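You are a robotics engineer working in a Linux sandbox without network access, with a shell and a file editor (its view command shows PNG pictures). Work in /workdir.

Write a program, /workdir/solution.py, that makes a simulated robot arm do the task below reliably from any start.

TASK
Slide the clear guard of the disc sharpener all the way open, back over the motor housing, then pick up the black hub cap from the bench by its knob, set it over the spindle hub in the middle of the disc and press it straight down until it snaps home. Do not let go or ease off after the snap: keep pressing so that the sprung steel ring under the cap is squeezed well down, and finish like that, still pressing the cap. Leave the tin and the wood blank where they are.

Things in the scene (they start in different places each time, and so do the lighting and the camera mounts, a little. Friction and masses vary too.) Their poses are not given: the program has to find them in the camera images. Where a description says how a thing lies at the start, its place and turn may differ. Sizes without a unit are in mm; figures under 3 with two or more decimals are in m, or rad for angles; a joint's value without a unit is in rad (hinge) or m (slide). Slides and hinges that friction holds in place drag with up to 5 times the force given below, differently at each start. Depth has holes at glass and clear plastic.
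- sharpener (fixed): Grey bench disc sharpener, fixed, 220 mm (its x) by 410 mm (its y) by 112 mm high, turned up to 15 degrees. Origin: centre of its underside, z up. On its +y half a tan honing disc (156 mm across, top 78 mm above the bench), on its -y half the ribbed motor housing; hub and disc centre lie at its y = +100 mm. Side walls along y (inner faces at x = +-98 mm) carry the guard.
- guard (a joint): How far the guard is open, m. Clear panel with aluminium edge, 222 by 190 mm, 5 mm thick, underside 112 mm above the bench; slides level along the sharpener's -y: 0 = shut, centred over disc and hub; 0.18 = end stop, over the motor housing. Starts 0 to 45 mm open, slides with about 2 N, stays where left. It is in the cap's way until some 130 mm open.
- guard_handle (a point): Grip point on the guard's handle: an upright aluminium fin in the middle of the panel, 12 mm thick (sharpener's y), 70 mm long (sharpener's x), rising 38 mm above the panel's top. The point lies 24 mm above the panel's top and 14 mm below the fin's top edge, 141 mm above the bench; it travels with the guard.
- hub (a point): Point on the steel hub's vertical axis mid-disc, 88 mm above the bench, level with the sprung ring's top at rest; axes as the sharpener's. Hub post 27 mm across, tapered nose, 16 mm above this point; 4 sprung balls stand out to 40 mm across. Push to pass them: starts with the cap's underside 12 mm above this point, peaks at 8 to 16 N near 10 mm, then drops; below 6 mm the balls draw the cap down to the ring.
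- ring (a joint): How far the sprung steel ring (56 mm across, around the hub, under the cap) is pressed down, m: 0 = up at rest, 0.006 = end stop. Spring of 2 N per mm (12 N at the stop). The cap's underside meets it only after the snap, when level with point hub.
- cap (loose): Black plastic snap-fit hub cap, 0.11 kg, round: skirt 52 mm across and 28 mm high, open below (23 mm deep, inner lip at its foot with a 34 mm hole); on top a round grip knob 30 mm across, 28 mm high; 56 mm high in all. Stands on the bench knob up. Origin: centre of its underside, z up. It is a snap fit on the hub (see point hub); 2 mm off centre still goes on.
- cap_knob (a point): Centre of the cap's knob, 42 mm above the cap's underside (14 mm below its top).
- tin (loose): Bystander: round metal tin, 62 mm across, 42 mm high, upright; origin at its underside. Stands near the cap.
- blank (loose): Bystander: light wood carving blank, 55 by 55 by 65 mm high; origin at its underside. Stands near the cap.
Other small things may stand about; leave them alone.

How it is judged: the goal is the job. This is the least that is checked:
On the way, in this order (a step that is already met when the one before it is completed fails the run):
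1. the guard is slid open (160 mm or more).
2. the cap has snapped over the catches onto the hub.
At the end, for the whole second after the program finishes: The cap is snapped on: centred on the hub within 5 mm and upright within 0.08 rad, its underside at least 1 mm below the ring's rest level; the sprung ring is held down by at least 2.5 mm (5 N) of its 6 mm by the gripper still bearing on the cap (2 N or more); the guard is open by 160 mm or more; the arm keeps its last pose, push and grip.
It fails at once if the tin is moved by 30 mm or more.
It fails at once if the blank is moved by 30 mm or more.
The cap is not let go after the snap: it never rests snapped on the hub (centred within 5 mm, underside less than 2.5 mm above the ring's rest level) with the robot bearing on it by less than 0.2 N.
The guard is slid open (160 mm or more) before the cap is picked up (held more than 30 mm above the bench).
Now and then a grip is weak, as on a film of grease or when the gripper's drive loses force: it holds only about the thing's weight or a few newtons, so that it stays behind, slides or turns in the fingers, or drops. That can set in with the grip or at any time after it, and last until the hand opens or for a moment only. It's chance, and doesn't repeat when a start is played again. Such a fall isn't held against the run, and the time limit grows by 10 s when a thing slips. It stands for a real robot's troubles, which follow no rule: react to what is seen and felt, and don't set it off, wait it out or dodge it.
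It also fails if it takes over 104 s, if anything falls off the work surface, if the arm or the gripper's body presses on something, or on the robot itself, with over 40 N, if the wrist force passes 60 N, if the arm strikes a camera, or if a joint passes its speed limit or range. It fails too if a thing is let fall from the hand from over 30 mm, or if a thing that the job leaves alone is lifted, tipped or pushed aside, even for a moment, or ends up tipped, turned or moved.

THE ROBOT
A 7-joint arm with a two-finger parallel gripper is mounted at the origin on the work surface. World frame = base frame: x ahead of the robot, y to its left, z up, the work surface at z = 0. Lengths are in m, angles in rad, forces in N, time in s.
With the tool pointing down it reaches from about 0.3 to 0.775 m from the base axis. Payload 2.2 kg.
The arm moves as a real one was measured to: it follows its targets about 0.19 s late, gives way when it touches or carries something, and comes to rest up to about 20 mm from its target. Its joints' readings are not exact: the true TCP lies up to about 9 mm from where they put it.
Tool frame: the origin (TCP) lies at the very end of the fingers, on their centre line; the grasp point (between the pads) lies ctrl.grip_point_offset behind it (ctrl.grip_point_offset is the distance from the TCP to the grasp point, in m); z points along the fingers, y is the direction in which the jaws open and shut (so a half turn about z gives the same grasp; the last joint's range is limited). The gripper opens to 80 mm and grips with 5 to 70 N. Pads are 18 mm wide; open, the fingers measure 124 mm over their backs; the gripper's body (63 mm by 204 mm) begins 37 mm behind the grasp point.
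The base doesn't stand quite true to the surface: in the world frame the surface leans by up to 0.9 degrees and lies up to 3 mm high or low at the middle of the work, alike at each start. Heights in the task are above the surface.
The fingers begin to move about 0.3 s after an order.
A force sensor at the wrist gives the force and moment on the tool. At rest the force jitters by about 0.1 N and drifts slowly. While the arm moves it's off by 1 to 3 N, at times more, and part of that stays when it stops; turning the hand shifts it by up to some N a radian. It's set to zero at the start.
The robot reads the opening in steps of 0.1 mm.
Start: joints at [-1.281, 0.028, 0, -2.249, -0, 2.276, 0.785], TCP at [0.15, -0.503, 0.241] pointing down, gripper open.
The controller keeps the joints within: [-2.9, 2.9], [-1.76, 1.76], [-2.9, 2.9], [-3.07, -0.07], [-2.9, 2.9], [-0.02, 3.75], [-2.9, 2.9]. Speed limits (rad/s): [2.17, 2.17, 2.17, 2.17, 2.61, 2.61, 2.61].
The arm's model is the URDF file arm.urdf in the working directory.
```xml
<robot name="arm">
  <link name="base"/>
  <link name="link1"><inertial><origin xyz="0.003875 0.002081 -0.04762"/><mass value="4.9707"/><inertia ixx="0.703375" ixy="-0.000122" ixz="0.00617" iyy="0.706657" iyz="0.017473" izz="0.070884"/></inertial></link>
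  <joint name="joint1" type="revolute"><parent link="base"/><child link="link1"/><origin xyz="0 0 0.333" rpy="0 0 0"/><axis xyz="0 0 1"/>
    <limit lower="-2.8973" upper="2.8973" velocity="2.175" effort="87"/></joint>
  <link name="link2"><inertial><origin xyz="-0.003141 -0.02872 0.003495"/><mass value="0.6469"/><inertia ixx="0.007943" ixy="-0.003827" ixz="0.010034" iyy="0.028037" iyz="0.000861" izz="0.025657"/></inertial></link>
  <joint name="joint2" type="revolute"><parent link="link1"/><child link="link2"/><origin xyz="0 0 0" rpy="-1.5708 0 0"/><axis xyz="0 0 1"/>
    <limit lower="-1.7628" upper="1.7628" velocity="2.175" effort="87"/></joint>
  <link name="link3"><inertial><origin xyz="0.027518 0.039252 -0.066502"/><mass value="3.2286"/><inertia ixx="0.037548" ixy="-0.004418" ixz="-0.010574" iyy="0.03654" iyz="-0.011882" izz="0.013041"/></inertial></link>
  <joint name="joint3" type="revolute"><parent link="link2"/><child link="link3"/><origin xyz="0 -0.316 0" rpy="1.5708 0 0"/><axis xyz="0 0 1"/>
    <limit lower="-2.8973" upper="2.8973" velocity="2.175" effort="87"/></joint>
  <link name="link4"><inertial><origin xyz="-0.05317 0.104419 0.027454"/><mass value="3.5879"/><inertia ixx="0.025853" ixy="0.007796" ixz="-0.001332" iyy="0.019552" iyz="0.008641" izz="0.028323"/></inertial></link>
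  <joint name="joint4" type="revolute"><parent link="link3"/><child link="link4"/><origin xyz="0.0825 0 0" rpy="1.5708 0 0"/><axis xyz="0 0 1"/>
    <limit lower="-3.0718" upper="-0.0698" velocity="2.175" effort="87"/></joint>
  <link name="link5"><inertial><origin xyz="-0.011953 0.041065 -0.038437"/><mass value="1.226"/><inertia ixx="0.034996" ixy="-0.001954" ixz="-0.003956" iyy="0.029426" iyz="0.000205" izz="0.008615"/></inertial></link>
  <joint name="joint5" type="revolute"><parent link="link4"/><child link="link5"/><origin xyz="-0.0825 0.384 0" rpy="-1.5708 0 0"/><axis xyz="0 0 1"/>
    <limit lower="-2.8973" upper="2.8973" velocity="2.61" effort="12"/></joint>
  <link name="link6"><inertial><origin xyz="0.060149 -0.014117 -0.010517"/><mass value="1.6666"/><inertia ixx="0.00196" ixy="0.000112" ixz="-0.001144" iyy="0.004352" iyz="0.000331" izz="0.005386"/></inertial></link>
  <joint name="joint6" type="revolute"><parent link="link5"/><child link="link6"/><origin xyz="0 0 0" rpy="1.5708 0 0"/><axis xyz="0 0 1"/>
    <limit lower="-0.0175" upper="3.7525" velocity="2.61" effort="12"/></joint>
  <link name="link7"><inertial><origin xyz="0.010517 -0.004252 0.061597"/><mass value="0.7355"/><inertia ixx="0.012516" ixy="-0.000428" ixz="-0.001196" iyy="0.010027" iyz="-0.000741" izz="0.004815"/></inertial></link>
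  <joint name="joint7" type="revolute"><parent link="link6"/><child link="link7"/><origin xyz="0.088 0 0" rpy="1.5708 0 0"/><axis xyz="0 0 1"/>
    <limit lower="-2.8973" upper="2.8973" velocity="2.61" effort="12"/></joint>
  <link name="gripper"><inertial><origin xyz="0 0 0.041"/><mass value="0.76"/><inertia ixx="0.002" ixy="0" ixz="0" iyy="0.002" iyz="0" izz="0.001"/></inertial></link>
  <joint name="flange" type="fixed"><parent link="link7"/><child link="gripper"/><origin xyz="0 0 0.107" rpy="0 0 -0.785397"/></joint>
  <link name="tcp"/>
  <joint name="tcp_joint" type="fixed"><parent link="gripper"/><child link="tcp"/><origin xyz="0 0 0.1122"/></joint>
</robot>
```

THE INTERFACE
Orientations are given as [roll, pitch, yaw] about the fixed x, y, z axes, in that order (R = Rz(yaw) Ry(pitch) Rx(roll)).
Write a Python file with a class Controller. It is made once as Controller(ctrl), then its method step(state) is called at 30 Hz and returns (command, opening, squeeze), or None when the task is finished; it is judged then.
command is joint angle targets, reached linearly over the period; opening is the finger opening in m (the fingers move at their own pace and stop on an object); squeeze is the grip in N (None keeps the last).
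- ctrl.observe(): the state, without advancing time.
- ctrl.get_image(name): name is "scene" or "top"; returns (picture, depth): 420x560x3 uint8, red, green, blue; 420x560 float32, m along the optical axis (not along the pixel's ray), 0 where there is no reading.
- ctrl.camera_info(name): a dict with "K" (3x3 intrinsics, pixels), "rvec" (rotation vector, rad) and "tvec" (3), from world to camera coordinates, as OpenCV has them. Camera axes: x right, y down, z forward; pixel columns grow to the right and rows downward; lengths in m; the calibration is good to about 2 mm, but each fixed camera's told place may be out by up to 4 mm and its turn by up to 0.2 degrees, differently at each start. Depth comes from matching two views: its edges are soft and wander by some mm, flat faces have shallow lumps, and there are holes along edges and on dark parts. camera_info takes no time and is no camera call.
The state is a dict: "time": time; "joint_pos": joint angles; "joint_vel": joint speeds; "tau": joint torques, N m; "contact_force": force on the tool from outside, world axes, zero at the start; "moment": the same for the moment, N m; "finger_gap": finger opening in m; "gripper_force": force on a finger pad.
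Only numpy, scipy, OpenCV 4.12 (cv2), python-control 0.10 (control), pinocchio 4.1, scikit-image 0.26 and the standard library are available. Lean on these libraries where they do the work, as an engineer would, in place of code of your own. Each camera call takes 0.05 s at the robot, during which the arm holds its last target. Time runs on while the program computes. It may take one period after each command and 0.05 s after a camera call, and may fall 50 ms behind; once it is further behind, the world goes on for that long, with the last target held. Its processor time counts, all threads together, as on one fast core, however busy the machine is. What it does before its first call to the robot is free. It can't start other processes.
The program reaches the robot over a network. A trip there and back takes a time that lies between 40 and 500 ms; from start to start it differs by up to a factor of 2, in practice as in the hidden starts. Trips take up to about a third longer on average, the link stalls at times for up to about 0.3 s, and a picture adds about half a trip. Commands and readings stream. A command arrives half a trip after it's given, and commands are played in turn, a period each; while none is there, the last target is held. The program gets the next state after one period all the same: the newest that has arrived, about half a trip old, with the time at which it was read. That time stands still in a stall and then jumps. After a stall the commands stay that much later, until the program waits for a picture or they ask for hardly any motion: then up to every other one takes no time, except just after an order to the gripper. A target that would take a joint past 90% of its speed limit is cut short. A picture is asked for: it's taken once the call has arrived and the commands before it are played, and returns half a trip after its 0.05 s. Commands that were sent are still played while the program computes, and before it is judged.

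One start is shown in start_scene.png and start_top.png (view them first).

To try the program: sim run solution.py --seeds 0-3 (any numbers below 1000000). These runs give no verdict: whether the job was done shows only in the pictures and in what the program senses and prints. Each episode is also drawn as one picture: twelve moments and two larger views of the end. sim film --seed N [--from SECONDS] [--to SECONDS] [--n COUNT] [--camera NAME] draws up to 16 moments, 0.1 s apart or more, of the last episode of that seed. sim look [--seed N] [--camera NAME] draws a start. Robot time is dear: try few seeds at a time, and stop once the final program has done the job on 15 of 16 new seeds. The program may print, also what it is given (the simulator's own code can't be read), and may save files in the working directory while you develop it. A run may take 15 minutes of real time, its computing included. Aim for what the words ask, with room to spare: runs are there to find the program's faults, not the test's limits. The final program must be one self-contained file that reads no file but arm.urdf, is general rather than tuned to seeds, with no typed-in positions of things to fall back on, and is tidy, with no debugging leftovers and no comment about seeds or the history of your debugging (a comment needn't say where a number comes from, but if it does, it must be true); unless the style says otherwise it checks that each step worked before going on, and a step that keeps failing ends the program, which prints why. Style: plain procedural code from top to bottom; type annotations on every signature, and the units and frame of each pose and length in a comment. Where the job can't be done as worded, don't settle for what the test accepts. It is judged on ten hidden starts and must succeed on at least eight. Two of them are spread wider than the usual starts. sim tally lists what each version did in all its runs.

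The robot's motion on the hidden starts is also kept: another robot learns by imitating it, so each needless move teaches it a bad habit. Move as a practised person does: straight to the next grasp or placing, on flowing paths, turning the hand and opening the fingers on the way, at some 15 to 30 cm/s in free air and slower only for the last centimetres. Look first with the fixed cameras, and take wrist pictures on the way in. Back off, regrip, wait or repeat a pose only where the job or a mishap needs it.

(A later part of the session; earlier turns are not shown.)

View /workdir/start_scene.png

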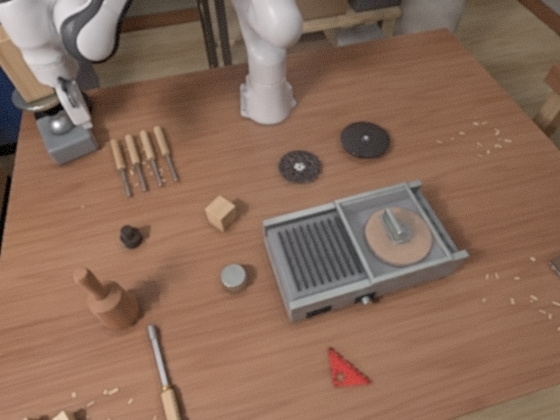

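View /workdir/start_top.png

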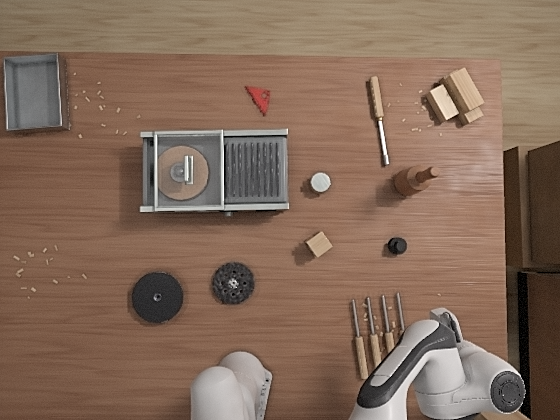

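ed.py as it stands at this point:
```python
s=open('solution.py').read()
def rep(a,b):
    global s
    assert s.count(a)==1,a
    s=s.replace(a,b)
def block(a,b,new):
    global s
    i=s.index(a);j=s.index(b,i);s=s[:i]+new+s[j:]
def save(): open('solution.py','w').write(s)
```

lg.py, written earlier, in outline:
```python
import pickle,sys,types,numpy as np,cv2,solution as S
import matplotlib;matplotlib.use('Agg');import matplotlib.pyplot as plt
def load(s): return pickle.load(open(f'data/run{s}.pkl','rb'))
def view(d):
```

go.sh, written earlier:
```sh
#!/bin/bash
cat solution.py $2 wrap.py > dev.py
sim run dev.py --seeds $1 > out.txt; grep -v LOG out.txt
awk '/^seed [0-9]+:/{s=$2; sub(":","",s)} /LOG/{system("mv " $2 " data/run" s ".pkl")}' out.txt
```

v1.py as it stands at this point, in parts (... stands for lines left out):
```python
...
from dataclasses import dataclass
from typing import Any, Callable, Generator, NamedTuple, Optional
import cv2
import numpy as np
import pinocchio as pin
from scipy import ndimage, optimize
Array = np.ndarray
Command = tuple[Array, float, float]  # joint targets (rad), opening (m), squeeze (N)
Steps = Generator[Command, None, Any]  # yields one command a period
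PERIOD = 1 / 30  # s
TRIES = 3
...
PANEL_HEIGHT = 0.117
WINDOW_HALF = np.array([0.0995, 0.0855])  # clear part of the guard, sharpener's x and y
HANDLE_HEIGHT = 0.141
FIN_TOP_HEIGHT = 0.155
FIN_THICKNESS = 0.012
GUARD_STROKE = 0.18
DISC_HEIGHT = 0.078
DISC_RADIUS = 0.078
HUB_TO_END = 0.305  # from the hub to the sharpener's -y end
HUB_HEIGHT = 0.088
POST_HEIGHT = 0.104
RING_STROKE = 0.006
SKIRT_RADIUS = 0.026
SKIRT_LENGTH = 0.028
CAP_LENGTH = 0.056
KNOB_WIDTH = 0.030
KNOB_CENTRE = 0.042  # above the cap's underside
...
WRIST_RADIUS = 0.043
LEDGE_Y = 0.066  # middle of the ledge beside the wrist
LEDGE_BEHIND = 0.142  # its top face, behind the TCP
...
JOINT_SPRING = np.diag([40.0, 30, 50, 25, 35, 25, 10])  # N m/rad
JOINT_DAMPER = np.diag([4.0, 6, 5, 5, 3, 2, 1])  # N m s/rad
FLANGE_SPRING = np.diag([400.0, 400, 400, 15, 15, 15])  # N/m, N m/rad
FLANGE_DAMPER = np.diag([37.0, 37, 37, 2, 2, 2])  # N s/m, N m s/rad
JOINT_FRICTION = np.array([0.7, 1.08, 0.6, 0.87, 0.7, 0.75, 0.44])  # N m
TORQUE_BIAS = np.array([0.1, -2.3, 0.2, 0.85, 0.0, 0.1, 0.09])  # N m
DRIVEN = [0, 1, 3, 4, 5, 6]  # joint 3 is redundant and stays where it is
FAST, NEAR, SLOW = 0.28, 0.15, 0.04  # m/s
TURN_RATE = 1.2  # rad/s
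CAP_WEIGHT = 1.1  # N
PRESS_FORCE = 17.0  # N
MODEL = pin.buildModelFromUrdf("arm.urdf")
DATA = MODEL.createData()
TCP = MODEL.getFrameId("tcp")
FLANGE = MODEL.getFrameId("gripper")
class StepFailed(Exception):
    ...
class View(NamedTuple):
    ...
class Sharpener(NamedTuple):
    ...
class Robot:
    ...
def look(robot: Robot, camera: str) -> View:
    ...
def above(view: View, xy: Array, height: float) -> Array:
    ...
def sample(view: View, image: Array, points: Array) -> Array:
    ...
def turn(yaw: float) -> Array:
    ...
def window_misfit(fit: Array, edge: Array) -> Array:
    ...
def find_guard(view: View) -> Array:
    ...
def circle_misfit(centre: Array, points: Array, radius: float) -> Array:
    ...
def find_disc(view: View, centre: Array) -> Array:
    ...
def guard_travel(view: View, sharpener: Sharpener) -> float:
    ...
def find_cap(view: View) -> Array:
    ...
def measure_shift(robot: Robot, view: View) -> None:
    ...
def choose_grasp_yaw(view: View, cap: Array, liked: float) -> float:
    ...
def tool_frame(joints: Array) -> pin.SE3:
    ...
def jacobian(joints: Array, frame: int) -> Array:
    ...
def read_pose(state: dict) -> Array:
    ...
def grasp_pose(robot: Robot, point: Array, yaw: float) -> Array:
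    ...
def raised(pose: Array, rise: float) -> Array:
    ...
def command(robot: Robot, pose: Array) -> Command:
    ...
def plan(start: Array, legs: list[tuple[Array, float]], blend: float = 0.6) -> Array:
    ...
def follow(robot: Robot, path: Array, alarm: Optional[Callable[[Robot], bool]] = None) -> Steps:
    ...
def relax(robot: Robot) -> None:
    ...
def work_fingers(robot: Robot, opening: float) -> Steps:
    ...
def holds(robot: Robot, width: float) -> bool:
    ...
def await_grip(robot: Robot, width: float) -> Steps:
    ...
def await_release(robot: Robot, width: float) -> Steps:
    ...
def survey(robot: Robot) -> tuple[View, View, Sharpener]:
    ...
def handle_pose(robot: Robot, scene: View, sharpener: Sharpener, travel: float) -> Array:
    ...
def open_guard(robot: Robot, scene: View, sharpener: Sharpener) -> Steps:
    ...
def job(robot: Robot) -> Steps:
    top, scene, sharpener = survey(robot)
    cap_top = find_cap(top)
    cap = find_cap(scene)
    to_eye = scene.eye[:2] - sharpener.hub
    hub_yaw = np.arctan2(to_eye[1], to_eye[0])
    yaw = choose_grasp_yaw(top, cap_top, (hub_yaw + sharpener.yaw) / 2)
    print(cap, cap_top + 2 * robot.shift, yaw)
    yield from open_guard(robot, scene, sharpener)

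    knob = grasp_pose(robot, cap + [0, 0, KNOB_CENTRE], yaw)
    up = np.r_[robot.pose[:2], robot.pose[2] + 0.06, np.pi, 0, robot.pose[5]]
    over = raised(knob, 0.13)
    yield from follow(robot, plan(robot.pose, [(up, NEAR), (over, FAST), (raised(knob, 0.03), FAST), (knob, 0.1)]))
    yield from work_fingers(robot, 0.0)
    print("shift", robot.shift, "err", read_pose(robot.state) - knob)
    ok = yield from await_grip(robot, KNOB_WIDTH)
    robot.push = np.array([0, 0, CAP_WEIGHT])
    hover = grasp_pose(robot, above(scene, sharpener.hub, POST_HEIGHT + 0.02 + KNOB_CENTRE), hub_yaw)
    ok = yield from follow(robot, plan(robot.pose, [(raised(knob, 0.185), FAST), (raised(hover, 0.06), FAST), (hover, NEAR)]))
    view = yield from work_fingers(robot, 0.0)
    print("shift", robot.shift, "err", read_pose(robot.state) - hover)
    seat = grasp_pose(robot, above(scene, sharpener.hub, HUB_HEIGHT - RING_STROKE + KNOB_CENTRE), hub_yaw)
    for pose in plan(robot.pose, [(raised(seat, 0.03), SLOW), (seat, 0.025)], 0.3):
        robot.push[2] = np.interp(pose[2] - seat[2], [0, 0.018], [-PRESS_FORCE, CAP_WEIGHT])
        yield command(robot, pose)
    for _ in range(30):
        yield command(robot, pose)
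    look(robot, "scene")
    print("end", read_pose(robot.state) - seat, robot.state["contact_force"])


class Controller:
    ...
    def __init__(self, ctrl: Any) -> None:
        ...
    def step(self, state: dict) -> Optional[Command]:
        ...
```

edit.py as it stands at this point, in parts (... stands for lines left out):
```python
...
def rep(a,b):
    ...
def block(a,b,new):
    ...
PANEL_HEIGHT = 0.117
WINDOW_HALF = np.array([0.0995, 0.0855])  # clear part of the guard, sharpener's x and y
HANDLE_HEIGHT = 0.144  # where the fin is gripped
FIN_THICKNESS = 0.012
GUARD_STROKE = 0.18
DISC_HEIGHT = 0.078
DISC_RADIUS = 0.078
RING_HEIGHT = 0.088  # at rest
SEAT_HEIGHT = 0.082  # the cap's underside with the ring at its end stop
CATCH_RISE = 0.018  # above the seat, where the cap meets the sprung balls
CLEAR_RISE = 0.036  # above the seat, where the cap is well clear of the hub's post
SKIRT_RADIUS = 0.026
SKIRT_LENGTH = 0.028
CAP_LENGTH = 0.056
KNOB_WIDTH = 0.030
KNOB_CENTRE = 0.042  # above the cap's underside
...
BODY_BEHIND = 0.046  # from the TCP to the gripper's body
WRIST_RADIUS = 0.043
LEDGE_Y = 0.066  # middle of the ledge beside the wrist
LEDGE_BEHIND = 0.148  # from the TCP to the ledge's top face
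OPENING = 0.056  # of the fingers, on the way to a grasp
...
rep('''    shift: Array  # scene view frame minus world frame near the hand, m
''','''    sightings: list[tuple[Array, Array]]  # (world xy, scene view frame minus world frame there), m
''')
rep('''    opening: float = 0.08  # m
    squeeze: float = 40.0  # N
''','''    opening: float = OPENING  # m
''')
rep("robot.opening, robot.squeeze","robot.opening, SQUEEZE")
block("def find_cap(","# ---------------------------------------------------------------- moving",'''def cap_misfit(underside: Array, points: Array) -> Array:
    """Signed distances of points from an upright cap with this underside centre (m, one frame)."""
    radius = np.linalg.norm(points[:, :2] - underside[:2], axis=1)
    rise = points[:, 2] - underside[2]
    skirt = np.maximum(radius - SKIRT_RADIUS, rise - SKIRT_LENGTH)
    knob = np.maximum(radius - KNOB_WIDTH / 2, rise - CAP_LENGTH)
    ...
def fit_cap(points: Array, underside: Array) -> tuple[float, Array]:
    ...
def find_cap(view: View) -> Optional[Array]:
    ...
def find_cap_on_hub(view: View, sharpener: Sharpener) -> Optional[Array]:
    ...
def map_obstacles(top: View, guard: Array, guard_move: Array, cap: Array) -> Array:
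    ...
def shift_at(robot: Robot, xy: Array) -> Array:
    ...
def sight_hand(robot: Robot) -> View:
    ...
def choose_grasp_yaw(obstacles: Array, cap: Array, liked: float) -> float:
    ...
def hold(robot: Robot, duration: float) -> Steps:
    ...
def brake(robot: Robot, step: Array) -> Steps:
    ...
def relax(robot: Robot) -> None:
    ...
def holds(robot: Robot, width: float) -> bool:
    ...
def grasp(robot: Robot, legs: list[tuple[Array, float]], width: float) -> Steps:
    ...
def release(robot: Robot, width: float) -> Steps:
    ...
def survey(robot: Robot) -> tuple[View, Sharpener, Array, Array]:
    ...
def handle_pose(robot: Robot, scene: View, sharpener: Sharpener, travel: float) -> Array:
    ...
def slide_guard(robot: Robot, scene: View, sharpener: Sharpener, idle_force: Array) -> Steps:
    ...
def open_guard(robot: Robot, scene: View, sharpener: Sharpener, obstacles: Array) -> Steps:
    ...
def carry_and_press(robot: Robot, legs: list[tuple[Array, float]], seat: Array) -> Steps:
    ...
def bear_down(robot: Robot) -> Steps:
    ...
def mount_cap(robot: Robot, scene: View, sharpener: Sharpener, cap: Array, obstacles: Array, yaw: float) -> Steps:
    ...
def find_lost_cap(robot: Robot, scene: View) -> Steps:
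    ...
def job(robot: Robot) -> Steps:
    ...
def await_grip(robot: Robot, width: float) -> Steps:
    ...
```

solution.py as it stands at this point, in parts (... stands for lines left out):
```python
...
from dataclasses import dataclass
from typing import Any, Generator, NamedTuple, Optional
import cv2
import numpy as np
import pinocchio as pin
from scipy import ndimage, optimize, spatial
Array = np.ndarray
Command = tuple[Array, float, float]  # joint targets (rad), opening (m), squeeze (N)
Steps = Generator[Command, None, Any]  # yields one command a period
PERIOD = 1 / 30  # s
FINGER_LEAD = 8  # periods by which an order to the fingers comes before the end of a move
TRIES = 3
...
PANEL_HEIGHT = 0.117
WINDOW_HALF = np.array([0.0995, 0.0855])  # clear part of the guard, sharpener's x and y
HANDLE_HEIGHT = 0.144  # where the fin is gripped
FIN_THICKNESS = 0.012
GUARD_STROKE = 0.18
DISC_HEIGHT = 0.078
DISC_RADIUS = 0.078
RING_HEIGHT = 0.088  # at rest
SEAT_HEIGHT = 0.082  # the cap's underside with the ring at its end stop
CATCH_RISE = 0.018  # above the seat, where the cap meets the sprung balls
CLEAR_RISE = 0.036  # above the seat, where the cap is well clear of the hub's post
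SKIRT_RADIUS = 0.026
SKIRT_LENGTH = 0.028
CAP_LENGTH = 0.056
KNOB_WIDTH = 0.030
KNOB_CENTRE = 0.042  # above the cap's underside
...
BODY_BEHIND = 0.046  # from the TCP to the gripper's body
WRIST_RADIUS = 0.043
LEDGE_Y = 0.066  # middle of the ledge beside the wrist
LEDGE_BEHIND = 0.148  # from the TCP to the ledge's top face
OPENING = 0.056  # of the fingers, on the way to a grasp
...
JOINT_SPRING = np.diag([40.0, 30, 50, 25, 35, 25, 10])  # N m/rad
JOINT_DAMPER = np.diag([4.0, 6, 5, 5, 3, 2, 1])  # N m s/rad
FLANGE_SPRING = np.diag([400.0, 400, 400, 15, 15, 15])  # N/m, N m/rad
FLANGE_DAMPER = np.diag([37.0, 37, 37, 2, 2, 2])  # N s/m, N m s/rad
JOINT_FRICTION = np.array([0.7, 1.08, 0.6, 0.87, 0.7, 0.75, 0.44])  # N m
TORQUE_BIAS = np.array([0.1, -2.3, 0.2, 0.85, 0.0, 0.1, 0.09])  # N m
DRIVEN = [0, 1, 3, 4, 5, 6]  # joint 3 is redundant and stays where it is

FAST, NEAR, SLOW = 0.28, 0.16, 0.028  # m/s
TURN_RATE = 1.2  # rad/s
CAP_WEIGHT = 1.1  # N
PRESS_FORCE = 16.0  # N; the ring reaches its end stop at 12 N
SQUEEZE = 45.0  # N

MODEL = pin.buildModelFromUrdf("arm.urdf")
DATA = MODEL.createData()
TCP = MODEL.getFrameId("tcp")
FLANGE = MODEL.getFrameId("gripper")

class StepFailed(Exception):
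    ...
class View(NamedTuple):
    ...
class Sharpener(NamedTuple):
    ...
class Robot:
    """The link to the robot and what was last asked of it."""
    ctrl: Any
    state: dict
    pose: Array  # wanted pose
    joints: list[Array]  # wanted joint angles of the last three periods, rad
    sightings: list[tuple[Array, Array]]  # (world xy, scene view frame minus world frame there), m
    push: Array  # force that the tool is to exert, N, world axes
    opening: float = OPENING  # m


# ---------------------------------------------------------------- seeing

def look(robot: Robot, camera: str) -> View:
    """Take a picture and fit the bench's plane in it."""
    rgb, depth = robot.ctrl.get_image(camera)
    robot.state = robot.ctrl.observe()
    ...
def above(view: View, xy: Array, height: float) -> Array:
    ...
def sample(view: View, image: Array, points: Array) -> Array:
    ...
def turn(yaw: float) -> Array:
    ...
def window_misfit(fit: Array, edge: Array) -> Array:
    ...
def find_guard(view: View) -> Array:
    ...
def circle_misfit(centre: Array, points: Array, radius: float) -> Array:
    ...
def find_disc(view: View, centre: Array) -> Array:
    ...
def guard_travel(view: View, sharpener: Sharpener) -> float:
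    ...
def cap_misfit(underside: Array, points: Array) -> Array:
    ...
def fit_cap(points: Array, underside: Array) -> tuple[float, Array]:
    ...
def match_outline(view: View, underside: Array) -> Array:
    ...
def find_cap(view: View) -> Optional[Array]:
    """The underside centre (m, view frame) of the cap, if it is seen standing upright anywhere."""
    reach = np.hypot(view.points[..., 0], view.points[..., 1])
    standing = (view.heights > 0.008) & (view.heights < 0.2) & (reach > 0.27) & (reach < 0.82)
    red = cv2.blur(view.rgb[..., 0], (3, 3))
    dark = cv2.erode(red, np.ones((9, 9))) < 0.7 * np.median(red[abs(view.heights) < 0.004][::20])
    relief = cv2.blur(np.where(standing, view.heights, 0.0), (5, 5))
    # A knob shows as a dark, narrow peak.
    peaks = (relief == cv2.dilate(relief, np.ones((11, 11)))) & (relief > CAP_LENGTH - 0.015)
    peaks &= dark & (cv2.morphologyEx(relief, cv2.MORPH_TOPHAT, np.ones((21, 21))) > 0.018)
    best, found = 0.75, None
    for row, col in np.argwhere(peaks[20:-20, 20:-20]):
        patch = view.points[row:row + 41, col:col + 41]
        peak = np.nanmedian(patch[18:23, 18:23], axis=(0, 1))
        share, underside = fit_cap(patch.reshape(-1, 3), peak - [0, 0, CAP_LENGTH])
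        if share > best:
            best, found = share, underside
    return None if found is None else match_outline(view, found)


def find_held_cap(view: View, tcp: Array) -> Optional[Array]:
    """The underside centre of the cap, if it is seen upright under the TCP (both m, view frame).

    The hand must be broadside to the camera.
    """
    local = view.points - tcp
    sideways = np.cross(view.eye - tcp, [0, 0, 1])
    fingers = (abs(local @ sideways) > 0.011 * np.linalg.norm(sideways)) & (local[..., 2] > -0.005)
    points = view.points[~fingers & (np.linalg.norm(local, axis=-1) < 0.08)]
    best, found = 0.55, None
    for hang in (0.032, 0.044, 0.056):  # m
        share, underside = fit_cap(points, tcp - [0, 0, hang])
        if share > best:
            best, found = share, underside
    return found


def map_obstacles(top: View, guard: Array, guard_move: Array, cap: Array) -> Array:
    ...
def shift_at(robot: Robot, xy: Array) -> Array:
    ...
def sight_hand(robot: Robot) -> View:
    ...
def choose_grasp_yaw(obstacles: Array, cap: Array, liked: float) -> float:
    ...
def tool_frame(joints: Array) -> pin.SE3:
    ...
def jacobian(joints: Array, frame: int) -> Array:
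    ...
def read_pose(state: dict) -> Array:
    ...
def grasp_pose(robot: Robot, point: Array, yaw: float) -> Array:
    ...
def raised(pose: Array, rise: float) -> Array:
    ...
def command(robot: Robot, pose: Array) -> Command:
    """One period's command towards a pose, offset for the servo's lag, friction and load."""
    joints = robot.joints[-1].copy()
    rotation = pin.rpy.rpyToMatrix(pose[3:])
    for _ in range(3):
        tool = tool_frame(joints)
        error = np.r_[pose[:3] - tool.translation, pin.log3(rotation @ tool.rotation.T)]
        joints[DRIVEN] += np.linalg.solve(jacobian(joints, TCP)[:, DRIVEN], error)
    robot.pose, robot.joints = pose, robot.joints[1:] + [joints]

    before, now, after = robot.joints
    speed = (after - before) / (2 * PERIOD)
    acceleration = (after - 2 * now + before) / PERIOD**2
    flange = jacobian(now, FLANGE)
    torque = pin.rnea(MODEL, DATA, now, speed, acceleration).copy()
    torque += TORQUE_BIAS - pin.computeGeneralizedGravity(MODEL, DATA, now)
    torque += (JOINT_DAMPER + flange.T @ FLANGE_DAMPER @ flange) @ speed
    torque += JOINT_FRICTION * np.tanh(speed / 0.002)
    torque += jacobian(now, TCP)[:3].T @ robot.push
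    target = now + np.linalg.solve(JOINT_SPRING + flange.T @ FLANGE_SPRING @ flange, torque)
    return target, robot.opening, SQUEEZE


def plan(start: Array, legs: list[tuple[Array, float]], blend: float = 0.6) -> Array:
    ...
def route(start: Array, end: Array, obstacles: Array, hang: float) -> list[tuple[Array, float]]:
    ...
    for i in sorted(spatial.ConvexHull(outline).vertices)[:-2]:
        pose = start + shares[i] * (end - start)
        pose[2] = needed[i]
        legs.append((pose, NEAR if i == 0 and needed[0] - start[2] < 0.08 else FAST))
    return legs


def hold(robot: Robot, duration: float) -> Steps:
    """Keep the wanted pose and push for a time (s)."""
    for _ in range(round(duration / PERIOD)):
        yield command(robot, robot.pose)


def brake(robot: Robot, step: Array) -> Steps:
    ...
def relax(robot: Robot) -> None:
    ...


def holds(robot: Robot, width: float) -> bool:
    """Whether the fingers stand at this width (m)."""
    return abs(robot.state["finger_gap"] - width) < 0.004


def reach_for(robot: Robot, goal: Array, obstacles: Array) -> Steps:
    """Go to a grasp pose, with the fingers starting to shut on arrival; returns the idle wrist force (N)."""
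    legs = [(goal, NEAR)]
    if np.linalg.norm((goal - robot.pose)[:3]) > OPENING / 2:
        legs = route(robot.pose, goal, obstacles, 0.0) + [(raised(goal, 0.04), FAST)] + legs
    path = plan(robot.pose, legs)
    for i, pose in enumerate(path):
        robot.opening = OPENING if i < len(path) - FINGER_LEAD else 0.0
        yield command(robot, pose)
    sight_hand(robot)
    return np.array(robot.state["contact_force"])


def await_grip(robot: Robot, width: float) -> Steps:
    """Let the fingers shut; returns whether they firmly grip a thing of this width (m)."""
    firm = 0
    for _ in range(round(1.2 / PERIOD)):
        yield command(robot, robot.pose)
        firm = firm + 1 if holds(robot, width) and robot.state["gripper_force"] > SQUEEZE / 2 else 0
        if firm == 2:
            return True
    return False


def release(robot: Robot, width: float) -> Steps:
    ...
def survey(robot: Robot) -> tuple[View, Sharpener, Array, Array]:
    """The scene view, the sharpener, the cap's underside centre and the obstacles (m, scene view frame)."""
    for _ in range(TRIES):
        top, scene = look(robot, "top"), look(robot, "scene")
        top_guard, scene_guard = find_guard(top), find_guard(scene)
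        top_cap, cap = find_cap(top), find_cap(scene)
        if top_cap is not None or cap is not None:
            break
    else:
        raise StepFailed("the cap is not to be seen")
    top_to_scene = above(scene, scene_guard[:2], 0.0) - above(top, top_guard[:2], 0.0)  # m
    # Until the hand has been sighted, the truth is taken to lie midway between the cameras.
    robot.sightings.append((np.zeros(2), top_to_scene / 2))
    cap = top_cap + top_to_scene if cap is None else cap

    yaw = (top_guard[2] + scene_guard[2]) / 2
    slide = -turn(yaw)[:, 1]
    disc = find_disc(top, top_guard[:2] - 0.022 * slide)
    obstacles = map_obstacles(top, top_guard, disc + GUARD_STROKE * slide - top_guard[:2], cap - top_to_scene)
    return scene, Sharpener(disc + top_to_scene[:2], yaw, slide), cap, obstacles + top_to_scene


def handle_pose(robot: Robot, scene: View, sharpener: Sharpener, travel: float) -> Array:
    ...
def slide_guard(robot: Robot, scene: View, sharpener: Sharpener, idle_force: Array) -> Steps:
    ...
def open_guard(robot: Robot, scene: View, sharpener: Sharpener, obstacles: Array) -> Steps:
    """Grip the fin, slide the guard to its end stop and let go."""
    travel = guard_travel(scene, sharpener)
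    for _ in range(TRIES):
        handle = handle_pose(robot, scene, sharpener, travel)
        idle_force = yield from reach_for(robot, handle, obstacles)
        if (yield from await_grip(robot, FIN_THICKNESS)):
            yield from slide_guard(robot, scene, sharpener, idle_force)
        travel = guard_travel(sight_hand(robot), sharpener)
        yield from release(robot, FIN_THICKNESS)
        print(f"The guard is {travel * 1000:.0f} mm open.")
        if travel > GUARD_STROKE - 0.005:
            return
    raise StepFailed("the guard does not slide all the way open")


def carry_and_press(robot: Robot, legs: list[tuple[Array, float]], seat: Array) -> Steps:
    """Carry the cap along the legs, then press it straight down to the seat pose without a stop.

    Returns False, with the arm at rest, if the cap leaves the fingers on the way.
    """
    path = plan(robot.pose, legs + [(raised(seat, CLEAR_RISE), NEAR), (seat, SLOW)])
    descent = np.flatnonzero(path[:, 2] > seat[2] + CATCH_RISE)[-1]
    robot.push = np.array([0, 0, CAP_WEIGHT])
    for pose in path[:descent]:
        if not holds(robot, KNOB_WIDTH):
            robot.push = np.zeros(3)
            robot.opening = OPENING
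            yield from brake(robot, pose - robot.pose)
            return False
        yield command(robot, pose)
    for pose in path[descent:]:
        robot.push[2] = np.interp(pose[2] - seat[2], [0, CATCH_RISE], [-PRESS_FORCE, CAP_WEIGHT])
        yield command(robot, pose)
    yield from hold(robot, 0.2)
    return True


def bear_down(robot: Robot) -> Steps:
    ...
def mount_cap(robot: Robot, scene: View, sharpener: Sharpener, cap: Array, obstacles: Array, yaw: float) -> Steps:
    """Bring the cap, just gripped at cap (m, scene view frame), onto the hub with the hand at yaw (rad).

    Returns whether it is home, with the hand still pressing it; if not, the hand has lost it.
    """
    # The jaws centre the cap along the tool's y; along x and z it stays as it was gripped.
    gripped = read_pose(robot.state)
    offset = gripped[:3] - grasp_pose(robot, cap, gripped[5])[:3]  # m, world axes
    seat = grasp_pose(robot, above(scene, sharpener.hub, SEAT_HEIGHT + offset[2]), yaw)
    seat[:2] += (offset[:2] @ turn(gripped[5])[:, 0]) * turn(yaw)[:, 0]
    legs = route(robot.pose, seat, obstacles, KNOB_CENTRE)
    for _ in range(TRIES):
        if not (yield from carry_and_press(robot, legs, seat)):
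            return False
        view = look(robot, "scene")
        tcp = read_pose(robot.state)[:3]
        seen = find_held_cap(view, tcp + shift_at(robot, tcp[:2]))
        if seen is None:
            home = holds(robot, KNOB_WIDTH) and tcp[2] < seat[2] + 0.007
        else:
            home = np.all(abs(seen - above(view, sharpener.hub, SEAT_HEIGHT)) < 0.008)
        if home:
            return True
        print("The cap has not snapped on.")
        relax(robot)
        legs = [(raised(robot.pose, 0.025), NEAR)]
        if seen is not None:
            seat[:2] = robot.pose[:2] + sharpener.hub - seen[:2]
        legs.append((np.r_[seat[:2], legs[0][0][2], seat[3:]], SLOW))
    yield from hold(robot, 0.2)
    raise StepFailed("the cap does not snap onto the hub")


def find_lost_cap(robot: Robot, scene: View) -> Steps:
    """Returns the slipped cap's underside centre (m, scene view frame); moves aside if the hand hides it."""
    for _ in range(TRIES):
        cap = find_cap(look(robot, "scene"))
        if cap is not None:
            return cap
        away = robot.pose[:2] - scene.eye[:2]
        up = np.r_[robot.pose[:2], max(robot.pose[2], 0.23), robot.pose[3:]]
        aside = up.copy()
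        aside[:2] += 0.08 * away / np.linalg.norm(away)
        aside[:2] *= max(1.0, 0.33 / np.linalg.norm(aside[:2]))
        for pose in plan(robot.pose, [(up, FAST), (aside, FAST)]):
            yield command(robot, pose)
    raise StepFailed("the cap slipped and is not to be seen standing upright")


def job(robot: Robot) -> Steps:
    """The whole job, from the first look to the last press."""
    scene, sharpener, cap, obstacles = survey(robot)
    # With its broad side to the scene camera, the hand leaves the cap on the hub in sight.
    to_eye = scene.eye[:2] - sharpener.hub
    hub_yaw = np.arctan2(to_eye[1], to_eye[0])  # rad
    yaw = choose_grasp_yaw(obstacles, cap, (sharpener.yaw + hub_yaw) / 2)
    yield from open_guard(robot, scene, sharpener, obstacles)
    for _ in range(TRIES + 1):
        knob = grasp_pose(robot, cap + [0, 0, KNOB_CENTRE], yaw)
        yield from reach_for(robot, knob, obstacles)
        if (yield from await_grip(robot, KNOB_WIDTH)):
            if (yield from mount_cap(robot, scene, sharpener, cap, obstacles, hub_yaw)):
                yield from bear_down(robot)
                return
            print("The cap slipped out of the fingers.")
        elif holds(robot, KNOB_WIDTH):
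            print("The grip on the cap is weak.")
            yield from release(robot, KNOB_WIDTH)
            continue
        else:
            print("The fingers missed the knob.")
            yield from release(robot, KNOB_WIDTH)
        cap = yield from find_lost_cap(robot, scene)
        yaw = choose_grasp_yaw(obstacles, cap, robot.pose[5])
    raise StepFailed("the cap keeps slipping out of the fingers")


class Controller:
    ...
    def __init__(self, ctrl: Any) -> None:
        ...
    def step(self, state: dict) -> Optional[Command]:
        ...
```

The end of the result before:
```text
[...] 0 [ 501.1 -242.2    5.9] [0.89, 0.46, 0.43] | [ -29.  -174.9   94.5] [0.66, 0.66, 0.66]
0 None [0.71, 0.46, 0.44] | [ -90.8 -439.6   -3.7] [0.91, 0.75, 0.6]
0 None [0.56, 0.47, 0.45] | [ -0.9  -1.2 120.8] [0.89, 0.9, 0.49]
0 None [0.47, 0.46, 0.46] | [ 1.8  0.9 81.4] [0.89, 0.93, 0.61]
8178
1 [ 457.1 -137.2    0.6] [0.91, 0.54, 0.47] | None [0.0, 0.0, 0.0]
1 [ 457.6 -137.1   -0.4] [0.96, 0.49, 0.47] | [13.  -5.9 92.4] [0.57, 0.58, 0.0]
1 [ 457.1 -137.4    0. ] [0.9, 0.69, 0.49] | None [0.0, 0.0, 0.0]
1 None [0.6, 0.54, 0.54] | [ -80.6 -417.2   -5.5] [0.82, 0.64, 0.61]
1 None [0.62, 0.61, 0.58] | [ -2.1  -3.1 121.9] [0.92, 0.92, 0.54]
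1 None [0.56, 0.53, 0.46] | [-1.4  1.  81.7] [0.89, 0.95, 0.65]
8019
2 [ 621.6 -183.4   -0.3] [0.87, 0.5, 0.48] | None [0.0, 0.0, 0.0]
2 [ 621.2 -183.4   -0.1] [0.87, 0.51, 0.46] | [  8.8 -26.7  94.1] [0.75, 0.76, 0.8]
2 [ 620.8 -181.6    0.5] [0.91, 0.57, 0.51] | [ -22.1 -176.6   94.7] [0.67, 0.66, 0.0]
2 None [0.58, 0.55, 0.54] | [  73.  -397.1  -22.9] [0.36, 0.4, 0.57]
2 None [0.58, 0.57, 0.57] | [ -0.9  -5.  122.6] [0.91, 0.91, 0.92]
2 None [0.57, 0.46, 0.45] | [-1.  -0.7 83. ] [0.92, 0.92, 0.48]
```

```bash
cd /workdir; python3 - <<'E'
from ed import *
rep("best, found = 0.55, None","best, found = 0.75, None")
block('''    for _ in range(TRIES):
        top, scene''','''    top_to_scene =''','''    top, scene = look(robot, "top"), look(robot, "scene")
    top_guard, scene_guard = find_guard(top), find_guard(scene)
''')
rep('''    cap = top_cap + top_to_scene if cap is None else cap
''','''
    cap = find_cap(scene)
    if cap is None:
        cap = find_cap(top)
        if cap is None:
            raise StepFailed("the cap is not to be seen")
        cap += top_to_scene
''')
save()
E
cat > sm.py <<'E'
from lg import *
for s in sys.argv[1:]:
    L,pics=load(s);p=np.array([S.read_pose(l[0]) for l in L]);F=np.array([l[0]['contact_force'] for l in L]);e=S.read_pose(pics[-1]['st'])
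    i=np.flatnonzero(p[:,2]>e[2]+.026)[-1];g=np.array([l[0]['gripper_force'] for l in L]);gap=np.array([l[0]['finger_gap'] for l in L])
    r,v=view(pics[-1]);r.sightings=[(np.zeros(2),np.array([0,0,v.bench@[*e[:2],1]-.009]))];S.sight_hand(r);c=S.find_held_cap(v,e[:3]+r.sightings[-1][1])
    print(s,'pulled',(e-p[i])[:2]*1e3,'tilt',(e[3:5]-[np.pi,0])*1e3,'F',pics[-1]['st']['contact_force'],'cap h',None if c is None else round((c[2]-S.above(v,c[:2],0.)[2])*1e3,1),'pad force while open %.1f'%g[gap>.045].max(),'gap %.1f grip %.0f'%(gap[-1]*1e3,g[-1]),'n',len(pics))
E
./go.sh 3-10; python3 sm.py $(seq 3 10); python3 lg.py 3 4 8
```

View /workdir/pics/p.png

```text
seed 3: ran (20.39 s, 0.22 s of it while the program computed)
  peaks (forces smoothed over 0.04 s; joint_speed as a share of its limit): {'wrist_N': 26.59, 'joint_speed': 0.46}
  printed:
    The guard is 180 mm open.
    The cap slipped out of the fingers.
    The cap is snapped on and held down with 17 N.
seed 4: ran (19.34 s, 0.18 s of it while the program computed)
  peaks (forces smoothed over 0.04 s; joint_speed as a share of its limit): {'wrist_N': 17.53, 'joint_speed': 0.36}
  printed:
    The guard is 179 mm open.
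    The cap is snapped on and held down with 16 N.
seed 5: ran (18.85 s, 0.12 s of it while the program computed)
  peaks (forces smoothed over 0.04 s; joint_speed as a share of its limit): {'wrist_N': 28.11, 'joint_speed': 0.38}
  printed:
    The guard is 180 mm open.
    The cap is snapped on and held down with 17 N.
seed 6: ran (17.97 s, 0.14 s of it while the program computed)
  peaks (forces smoothed over 0.04 s; joint_speed as a share of its limit): {'wrist_N': 27.72, 'joint_speed': 0.33}
  printed:
    The guard is 181 mm open.
    The cap is snapped on and held down with 19 N.
seed 7: ran (18.67 s, 0.15 s of it while the program computed)
  peaks (forces smoothed over 0.04 s; joint_speed as a share of its limit): {'wrist_N': 26.67, 'joint_speed': 0.37}
  printed:
    The guard is 180 mm open.
    The cap is snapped on and held down with 15 N.
seed 8: ran (19.05 s, 0.23 s of it while the program computed)
  peaks (forces smoothed over 0.04 s; joint_speed as a share of its limit): {'wrist_N': 26.12, 'joint_speed': 0.39}
  printed:
    The guard is 179 mm open.
    The cap is snapped on and held down with 16 N.
seed 9: ran (17.15 s, 0.12 s of it while the program computed)
  peaks (forces smoothed over 0.04 s; joint_speed as a share of its limit): {'wrist_N': 29.57, 'joint_speed': 0.46}
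  printed:
    The guard is 180 mm open.
    The cap is snapped on and held down with 17 N.
seed 10: ran (17.69 s, 0.12 s of it while the program computed)
  peaks (forces smoothed over 0.04 s; joint_speed as a share of its limit): {'wrist_N': 28.81, 'joint_speed': 0.35}
  printed:
    The guard is 181 mm open.
    The cap is snapped on and held down with 17 N.
seed 3 drawn, picture: /workdir/pics/film_24_3.png
seed 4 drawn, picture: /workdir/pics/film_24_4.png
seed 5 drawn, picture: /workdir/pics/film_24_5.png
seed 6 drawn, picture: /workdir/pics/film_24_6.png
seed 7 drawn, picture: /workdir/pics/film_24_7.png
seed 8 drawn, picture: /workdir/pics/film_24_8.png
seed 9 drawn, picture: /workdir/pics/film_24_9.png
seed 10 drawn, picture: /workdir/pics/film_24_10.png
8 run
3 pulled [ 1.  -0.1] tilt [ 2.5 -4. ] F [-2.1 -0.3 17.4] cap h 82.6 pad force while open 0.0 gap 29.2 grip 45 n 8
4 pulled [ 1.5 -0.9] tilt [ 1.7 -4. ] F [ 1.3 -0.2 15.5] cap h 82.2 pad force while open 0.0 gap 29.2 grip 45 n 6
5 pulled [1.2 1.4] tilt [ 3.3 -2.3] F [-1.1 -1.  16.7] cap h 81.0 pad force while open 0.0 gap 29.2 grip 45 n 6
6 pulled [ 1.  -0.4] tilt [ 4.3 -3.3] F [-2.5 -0.4 19. ] cap h 81.5 pad force while open 0.0 gap 29.2 grip 45 n 6
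7 pulled [2.1 1. ] tilt [ 6.  -3.1] F [ 0.   0.3 15.2] cap h 82.4 pad force while open 0.0 gap 29.5 grip 27 n 6
8 pulled [1.1 0.7] tilt [ 3.6 -2. ] F [ 1.1 -0.1 16.3] cap h 81.1 pad force while open 0.0 gap 29.2 grip 45 n 6
9 pulled [ 1.5 -1.7] tilt [ 1.7 -4.1] F [-1.3 -0.1 16.9] cap h 81.8 pad force while open 0.0 gap 29.2 grip 45 n 6
10 pulled [ 1.1 -0.9] tilt [ 1.4 -3.5] F [-0.9 -1.4 16.5] cap h 81.8 pad force while open 0.0 gap 29.2 grip 45 n 6
```

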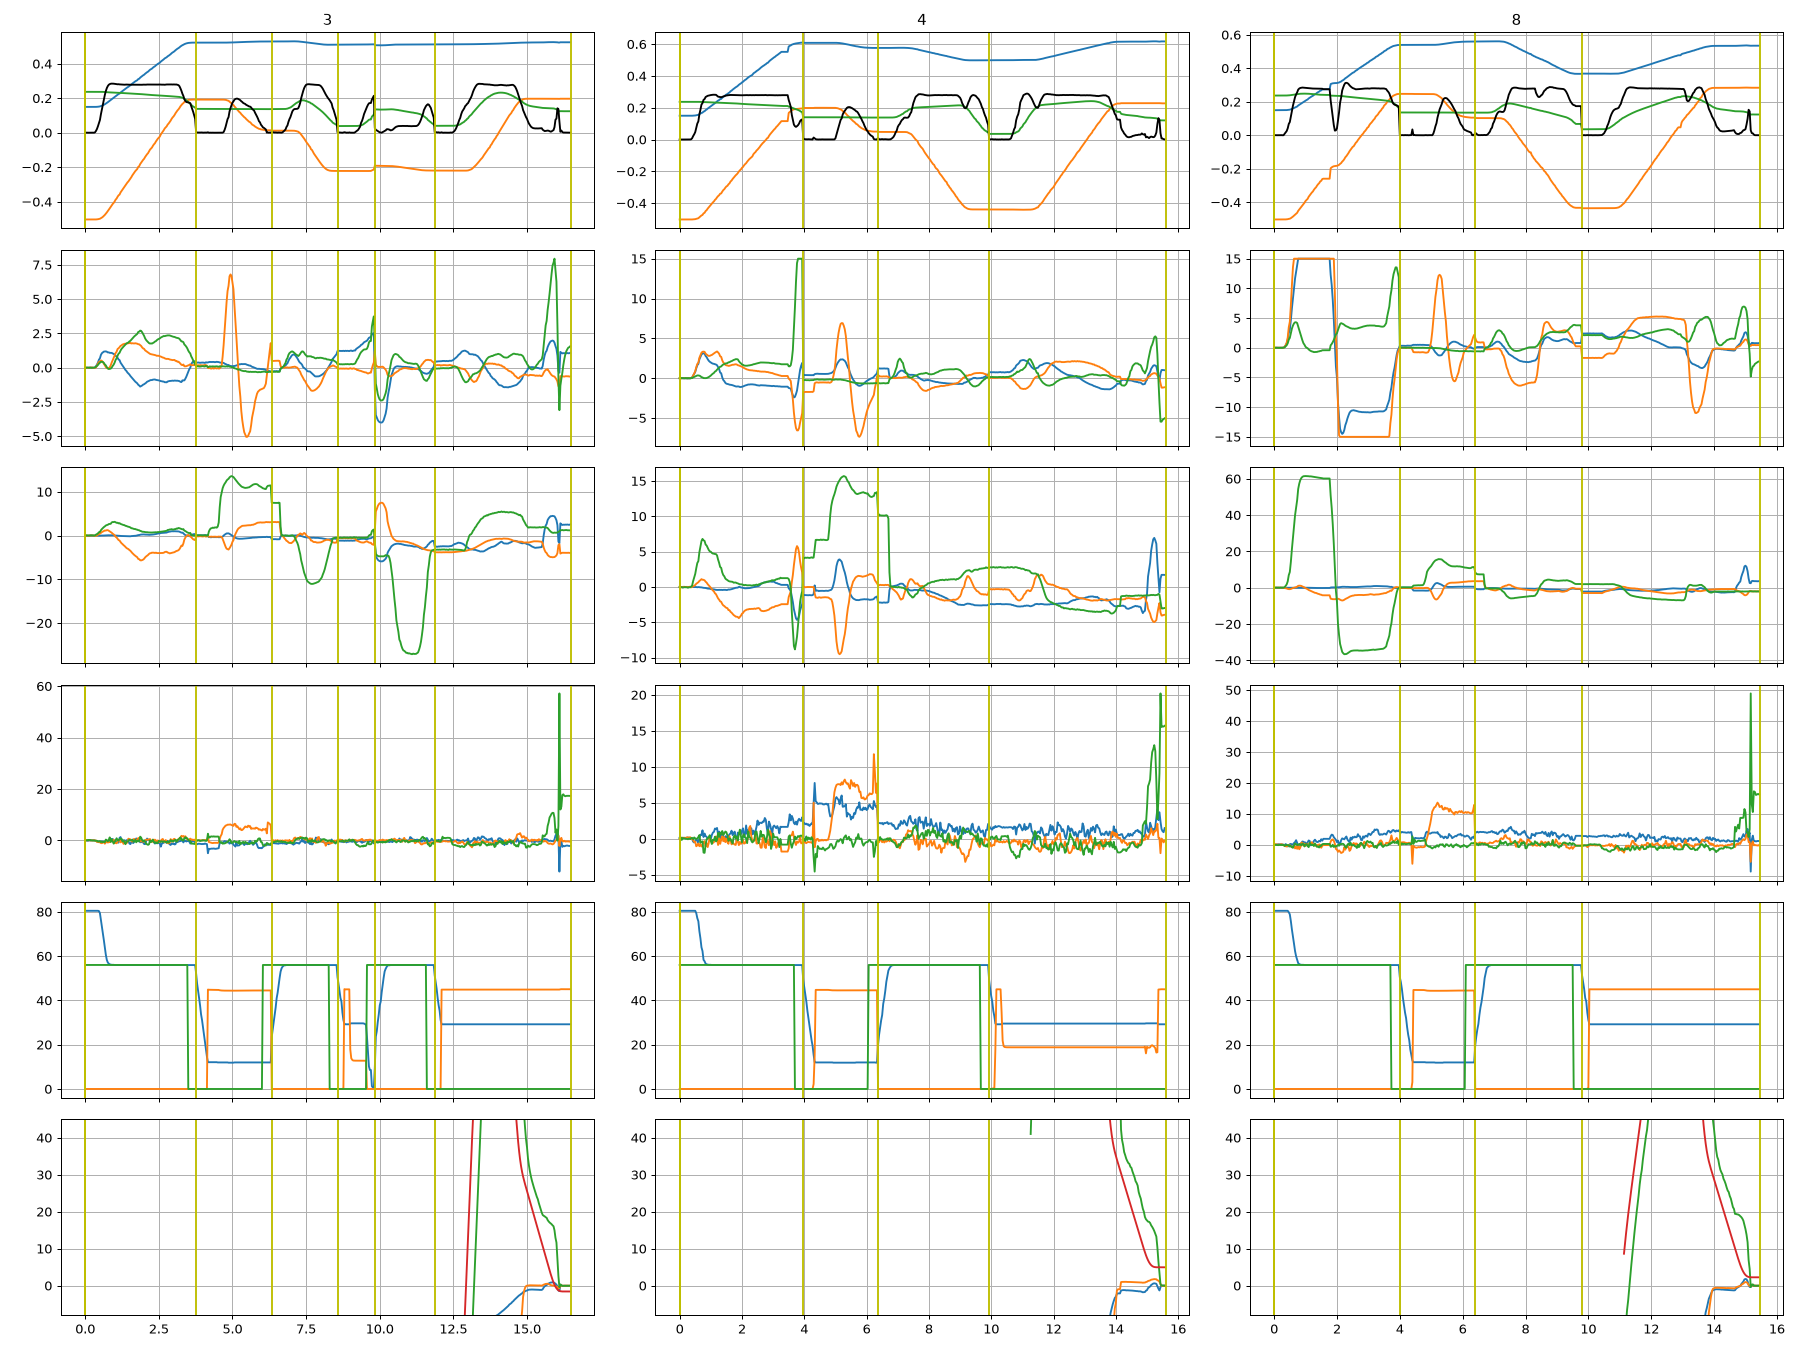

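```bash
cd /workdir; python3 - <<'E'
from ed import *
rep("FAST, NEAR, SLOW = 0.28, 0.16, 0.028  # m/s","FAST, NEAR, SLOW, PRESSING = 0.28, 0.16, 0.035, 0.015  # m/s")
rep("(raised(seat, CLEAR_RISE), NEAR), (seat, SLOW)])","(raised(seat, CLEAR_RISE), NEAR), (raised(seat, CATCH_RISE), SLOW),\n                                    (seat, PRESSING)])")
rep("SQUEEZE = 45.0  # N","SQUEEZE, FULL_SQUEEZE = 45.0, 70.0  # N")
rep("    opening: float = OPENING  # m\n","    opening: float = OPENING  # m\n    squeeze: float = SQUEEZE  # N\n")
rep("robot.opening, SQUEEZE","robot.opening, robot.squeeze")
rep('''def reach_for(''','''def grips_firmly(robot: Robot) -> bool:
    """Whether the pads feel about the usual squeeze."""
    return robot.state["gripper_force"] > 0.8 * SQUEEZE


def reach_for(''')
rep('''robot.state["gripper_force"] > SQUEEZE / 2''',"grips_firmly(robot)")
rep('''    path = plan(robot.pose, legs)
    for i''','''    path = plan(robot.pose, legs)
    robot.squeeze = SQUEEZE
    for i''')
block('''    Returns False, with the arm at rest''','''    path = plan(robot.pose, legs +''','''    Returns False, with the hand open and at rest, if the grip fails on the way.
    """
''')
block('''    for pose in path[:descent]:''','''    for pose in path[descent:]''','''    for pose in path[:descent]:
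        barely_lifted = np.linalg.norm((pose - picked)[:3]) < 0.015
        if not holds(robot, KNOB_WIDTH) or (barely_lifted and not grips_firmly(robot)):
            robot.push = np.zeros(3)
            yield from brake(robot, pose - robot.pose)
            if barely_lifted:
                yield from move(robot, [(picked, NEAR)])
            yield from release(robot, KNOB_WIDTH if barely_lifted else 0.0)
            return False
        if not grips_firmly(robot):
            robot.squeeze = FULL_SQUEEZE
        yield command(robot, pose)
''')
rep("legs: list[tuple[Array, float]], seat: Array) -> Steps:\n    \"\"\"Carry the cap along the legs, then press it straight down to the seat pose without a stop.","picked: Array, legs: list[tuple[Array, float]], seat: Array) -> Steps:\n    \"\"\"Carry the cap, taken at the pose picked, along the legs and press it straight down to the pose seat.")
rep("carry_and_press(robot, legs, seat)","carry_and_press(robot, gripped, legs, seat)")
rep('''def hold(robot''','''def move(robot: Robot, legs: list[tuple[Array, float]]) -> Steps:
    """Run along legs of (end pose, m/s)."""
    for pose in plan(robot.pose, legs):
        yield command(robot, pose)


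def hold(robot''')
rep('''        for pose in plan(robot.pose, [(up, FAST), (aside, FAST)]):
            yield command(robot, pose)
''','''        yield from move(robot, [(up, FAST), (aside, FAST)])
''')
rep('''    yaw = choose_grasp_yaw(obstacles, cap, (sharpener.yaw + hub_yaw) / 2)
''','''    liked_yaw = (sharpener.yaw + hub_yaw) / 2  # rad; on the way from the guard's to the hub's
    yaw = choose_grasp_yaw(obstacles, cap, liked_yaw)
''')
rep("cap, robot.pose[5])","cap, liked_yaw)")
rep('print("The cap slipped out of the fingers.")','print("The grip on the cap gave way.")')
save()
E
cat > inj_drop.py <<'E'

_C=Controller
class Controller(_C):
    def __init__(s,c):
        super().__init__(c); s.n=0; s.at=int(np.random.default_rng().integers(18,70)); print('INJECTED drop at',s.at)
    def step(s,st):
        r=super().step(st)
        if r is None: return r
        if s.n or s.robot.push[2]==CAP_WEIGHT: s.n+=1
        if s.at<=s.n<s.at+5: return r[0],.034,r[2]
        return r
E
./go.sh 11-16 inj_drop.py;  python3 sm.py $(seq 11 16)
```

```text
seed 11: ran (21.25 s, 0.49 s of it while the program computed)
  peaks (forces smoothed over 0.04 s; joint_speed as a share of its limit): {'wrist_N': 11.35, 'joint_speed': 0.34}
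  printed:
    INJECTED drop at 48
    The guard is 181 mm open.
    The grip on the cap gave way.
    Stopped: the cap slipped and is not to be seen standing upright.
seed 12: ran (21.17 s, 0.49 s of it while the program computed)
  peaks (forces smoothed over 0.04 s; joint_speed as a share of its limit): {'wrist_N': 10.94, 'joint_speed': 0.35}
  printed:
    INJECTED drop at 51
    The guard is 180 mm open.
    The grip on the cap gave way.
    Stopped: the cap slipped and is not to be seen standing upright.
seed 13: ran (23.63 s, 0.19 s of it while the program computed)
  peaks (forces smoothed over 0.04 s; joint_speed as a share of its limit): {'wrist_N': 31.66, 'joint_speed': 0.39}
  printed:
    INJECTED drop at 35
    The guard is 181 mm open.
    The grip on the cap gave way.
    The cap is snapped on and held down with 18 N.
seed 14: ran (19.56 s, 0.34 s of it while the program computed)
  peaks (forces smoothed over 0.04 s; joint_speed as a share of its limit): {'wrist_N': 11.07, 'joint_speed': 0.33}
  printed:
    INJECTED drop at 67
    The guard is 180 mm open.
    The grip on the cap gave way.
    Stopped: the cap slipped and is not to be seen standing upright.
seed 15: ran (22.66 s, 0.44 s of it while the program computed)
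  peaks (forces smoothed over 0.04 s; joint_speed as a share of its limit): {'wrist_N': 24.76, 'joint_speed': 0.37}
  printed:
    INJECTED drop at 51
    The guard is 179 mm open.
    The grip on the cap gave way.
    The cap is snapped on and held down with 16 N.
seed 16: ran (22.14 s, 0.39 s of it while the program computed)
  peaks (forces smoothed over 0.04 s; joint_speed as a share of its limit): {'wrist_N': 28.52, 'joint_speed': 0.35}
  printed:
    INJECTED drop at 23
    The guard is 179 mm open.
    The grip on the cap gave way.
    The cap is snapped on and held down with 17 N.
seed 11 drawn, picture: /workdir/pics/film_30_11.png
seed 12 drawn, picture: /workdir/pics/film_30_12.png
seed 13 drawn, picture: /workdir/pics/film_30_13.png
seed 14 drawn, picture: /workdir/pics/film_30_14.png
seed 15 drawn, picture: /workdir/pics/film_30_15.png
seed 16 drawn, picture: /workdir/pics/film_30_16.png
6 run
Traceback (most recent call last):
  File "/workdir/sm.py", line 4, in <module>
    i=np.flatnonzero(p[:,2]>e[2]+.026)[-1];g=np.array([l[0]['gripper_force'] for l in L]);gap=np.array([l[0]['finger_gap'] for l in L])
      ~~~~~~~~~~~~~~~~~~~~~~~~~~~~~~~~^^^^
IndexError: index -1 is out of bounds for axis 0 with size 0
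```

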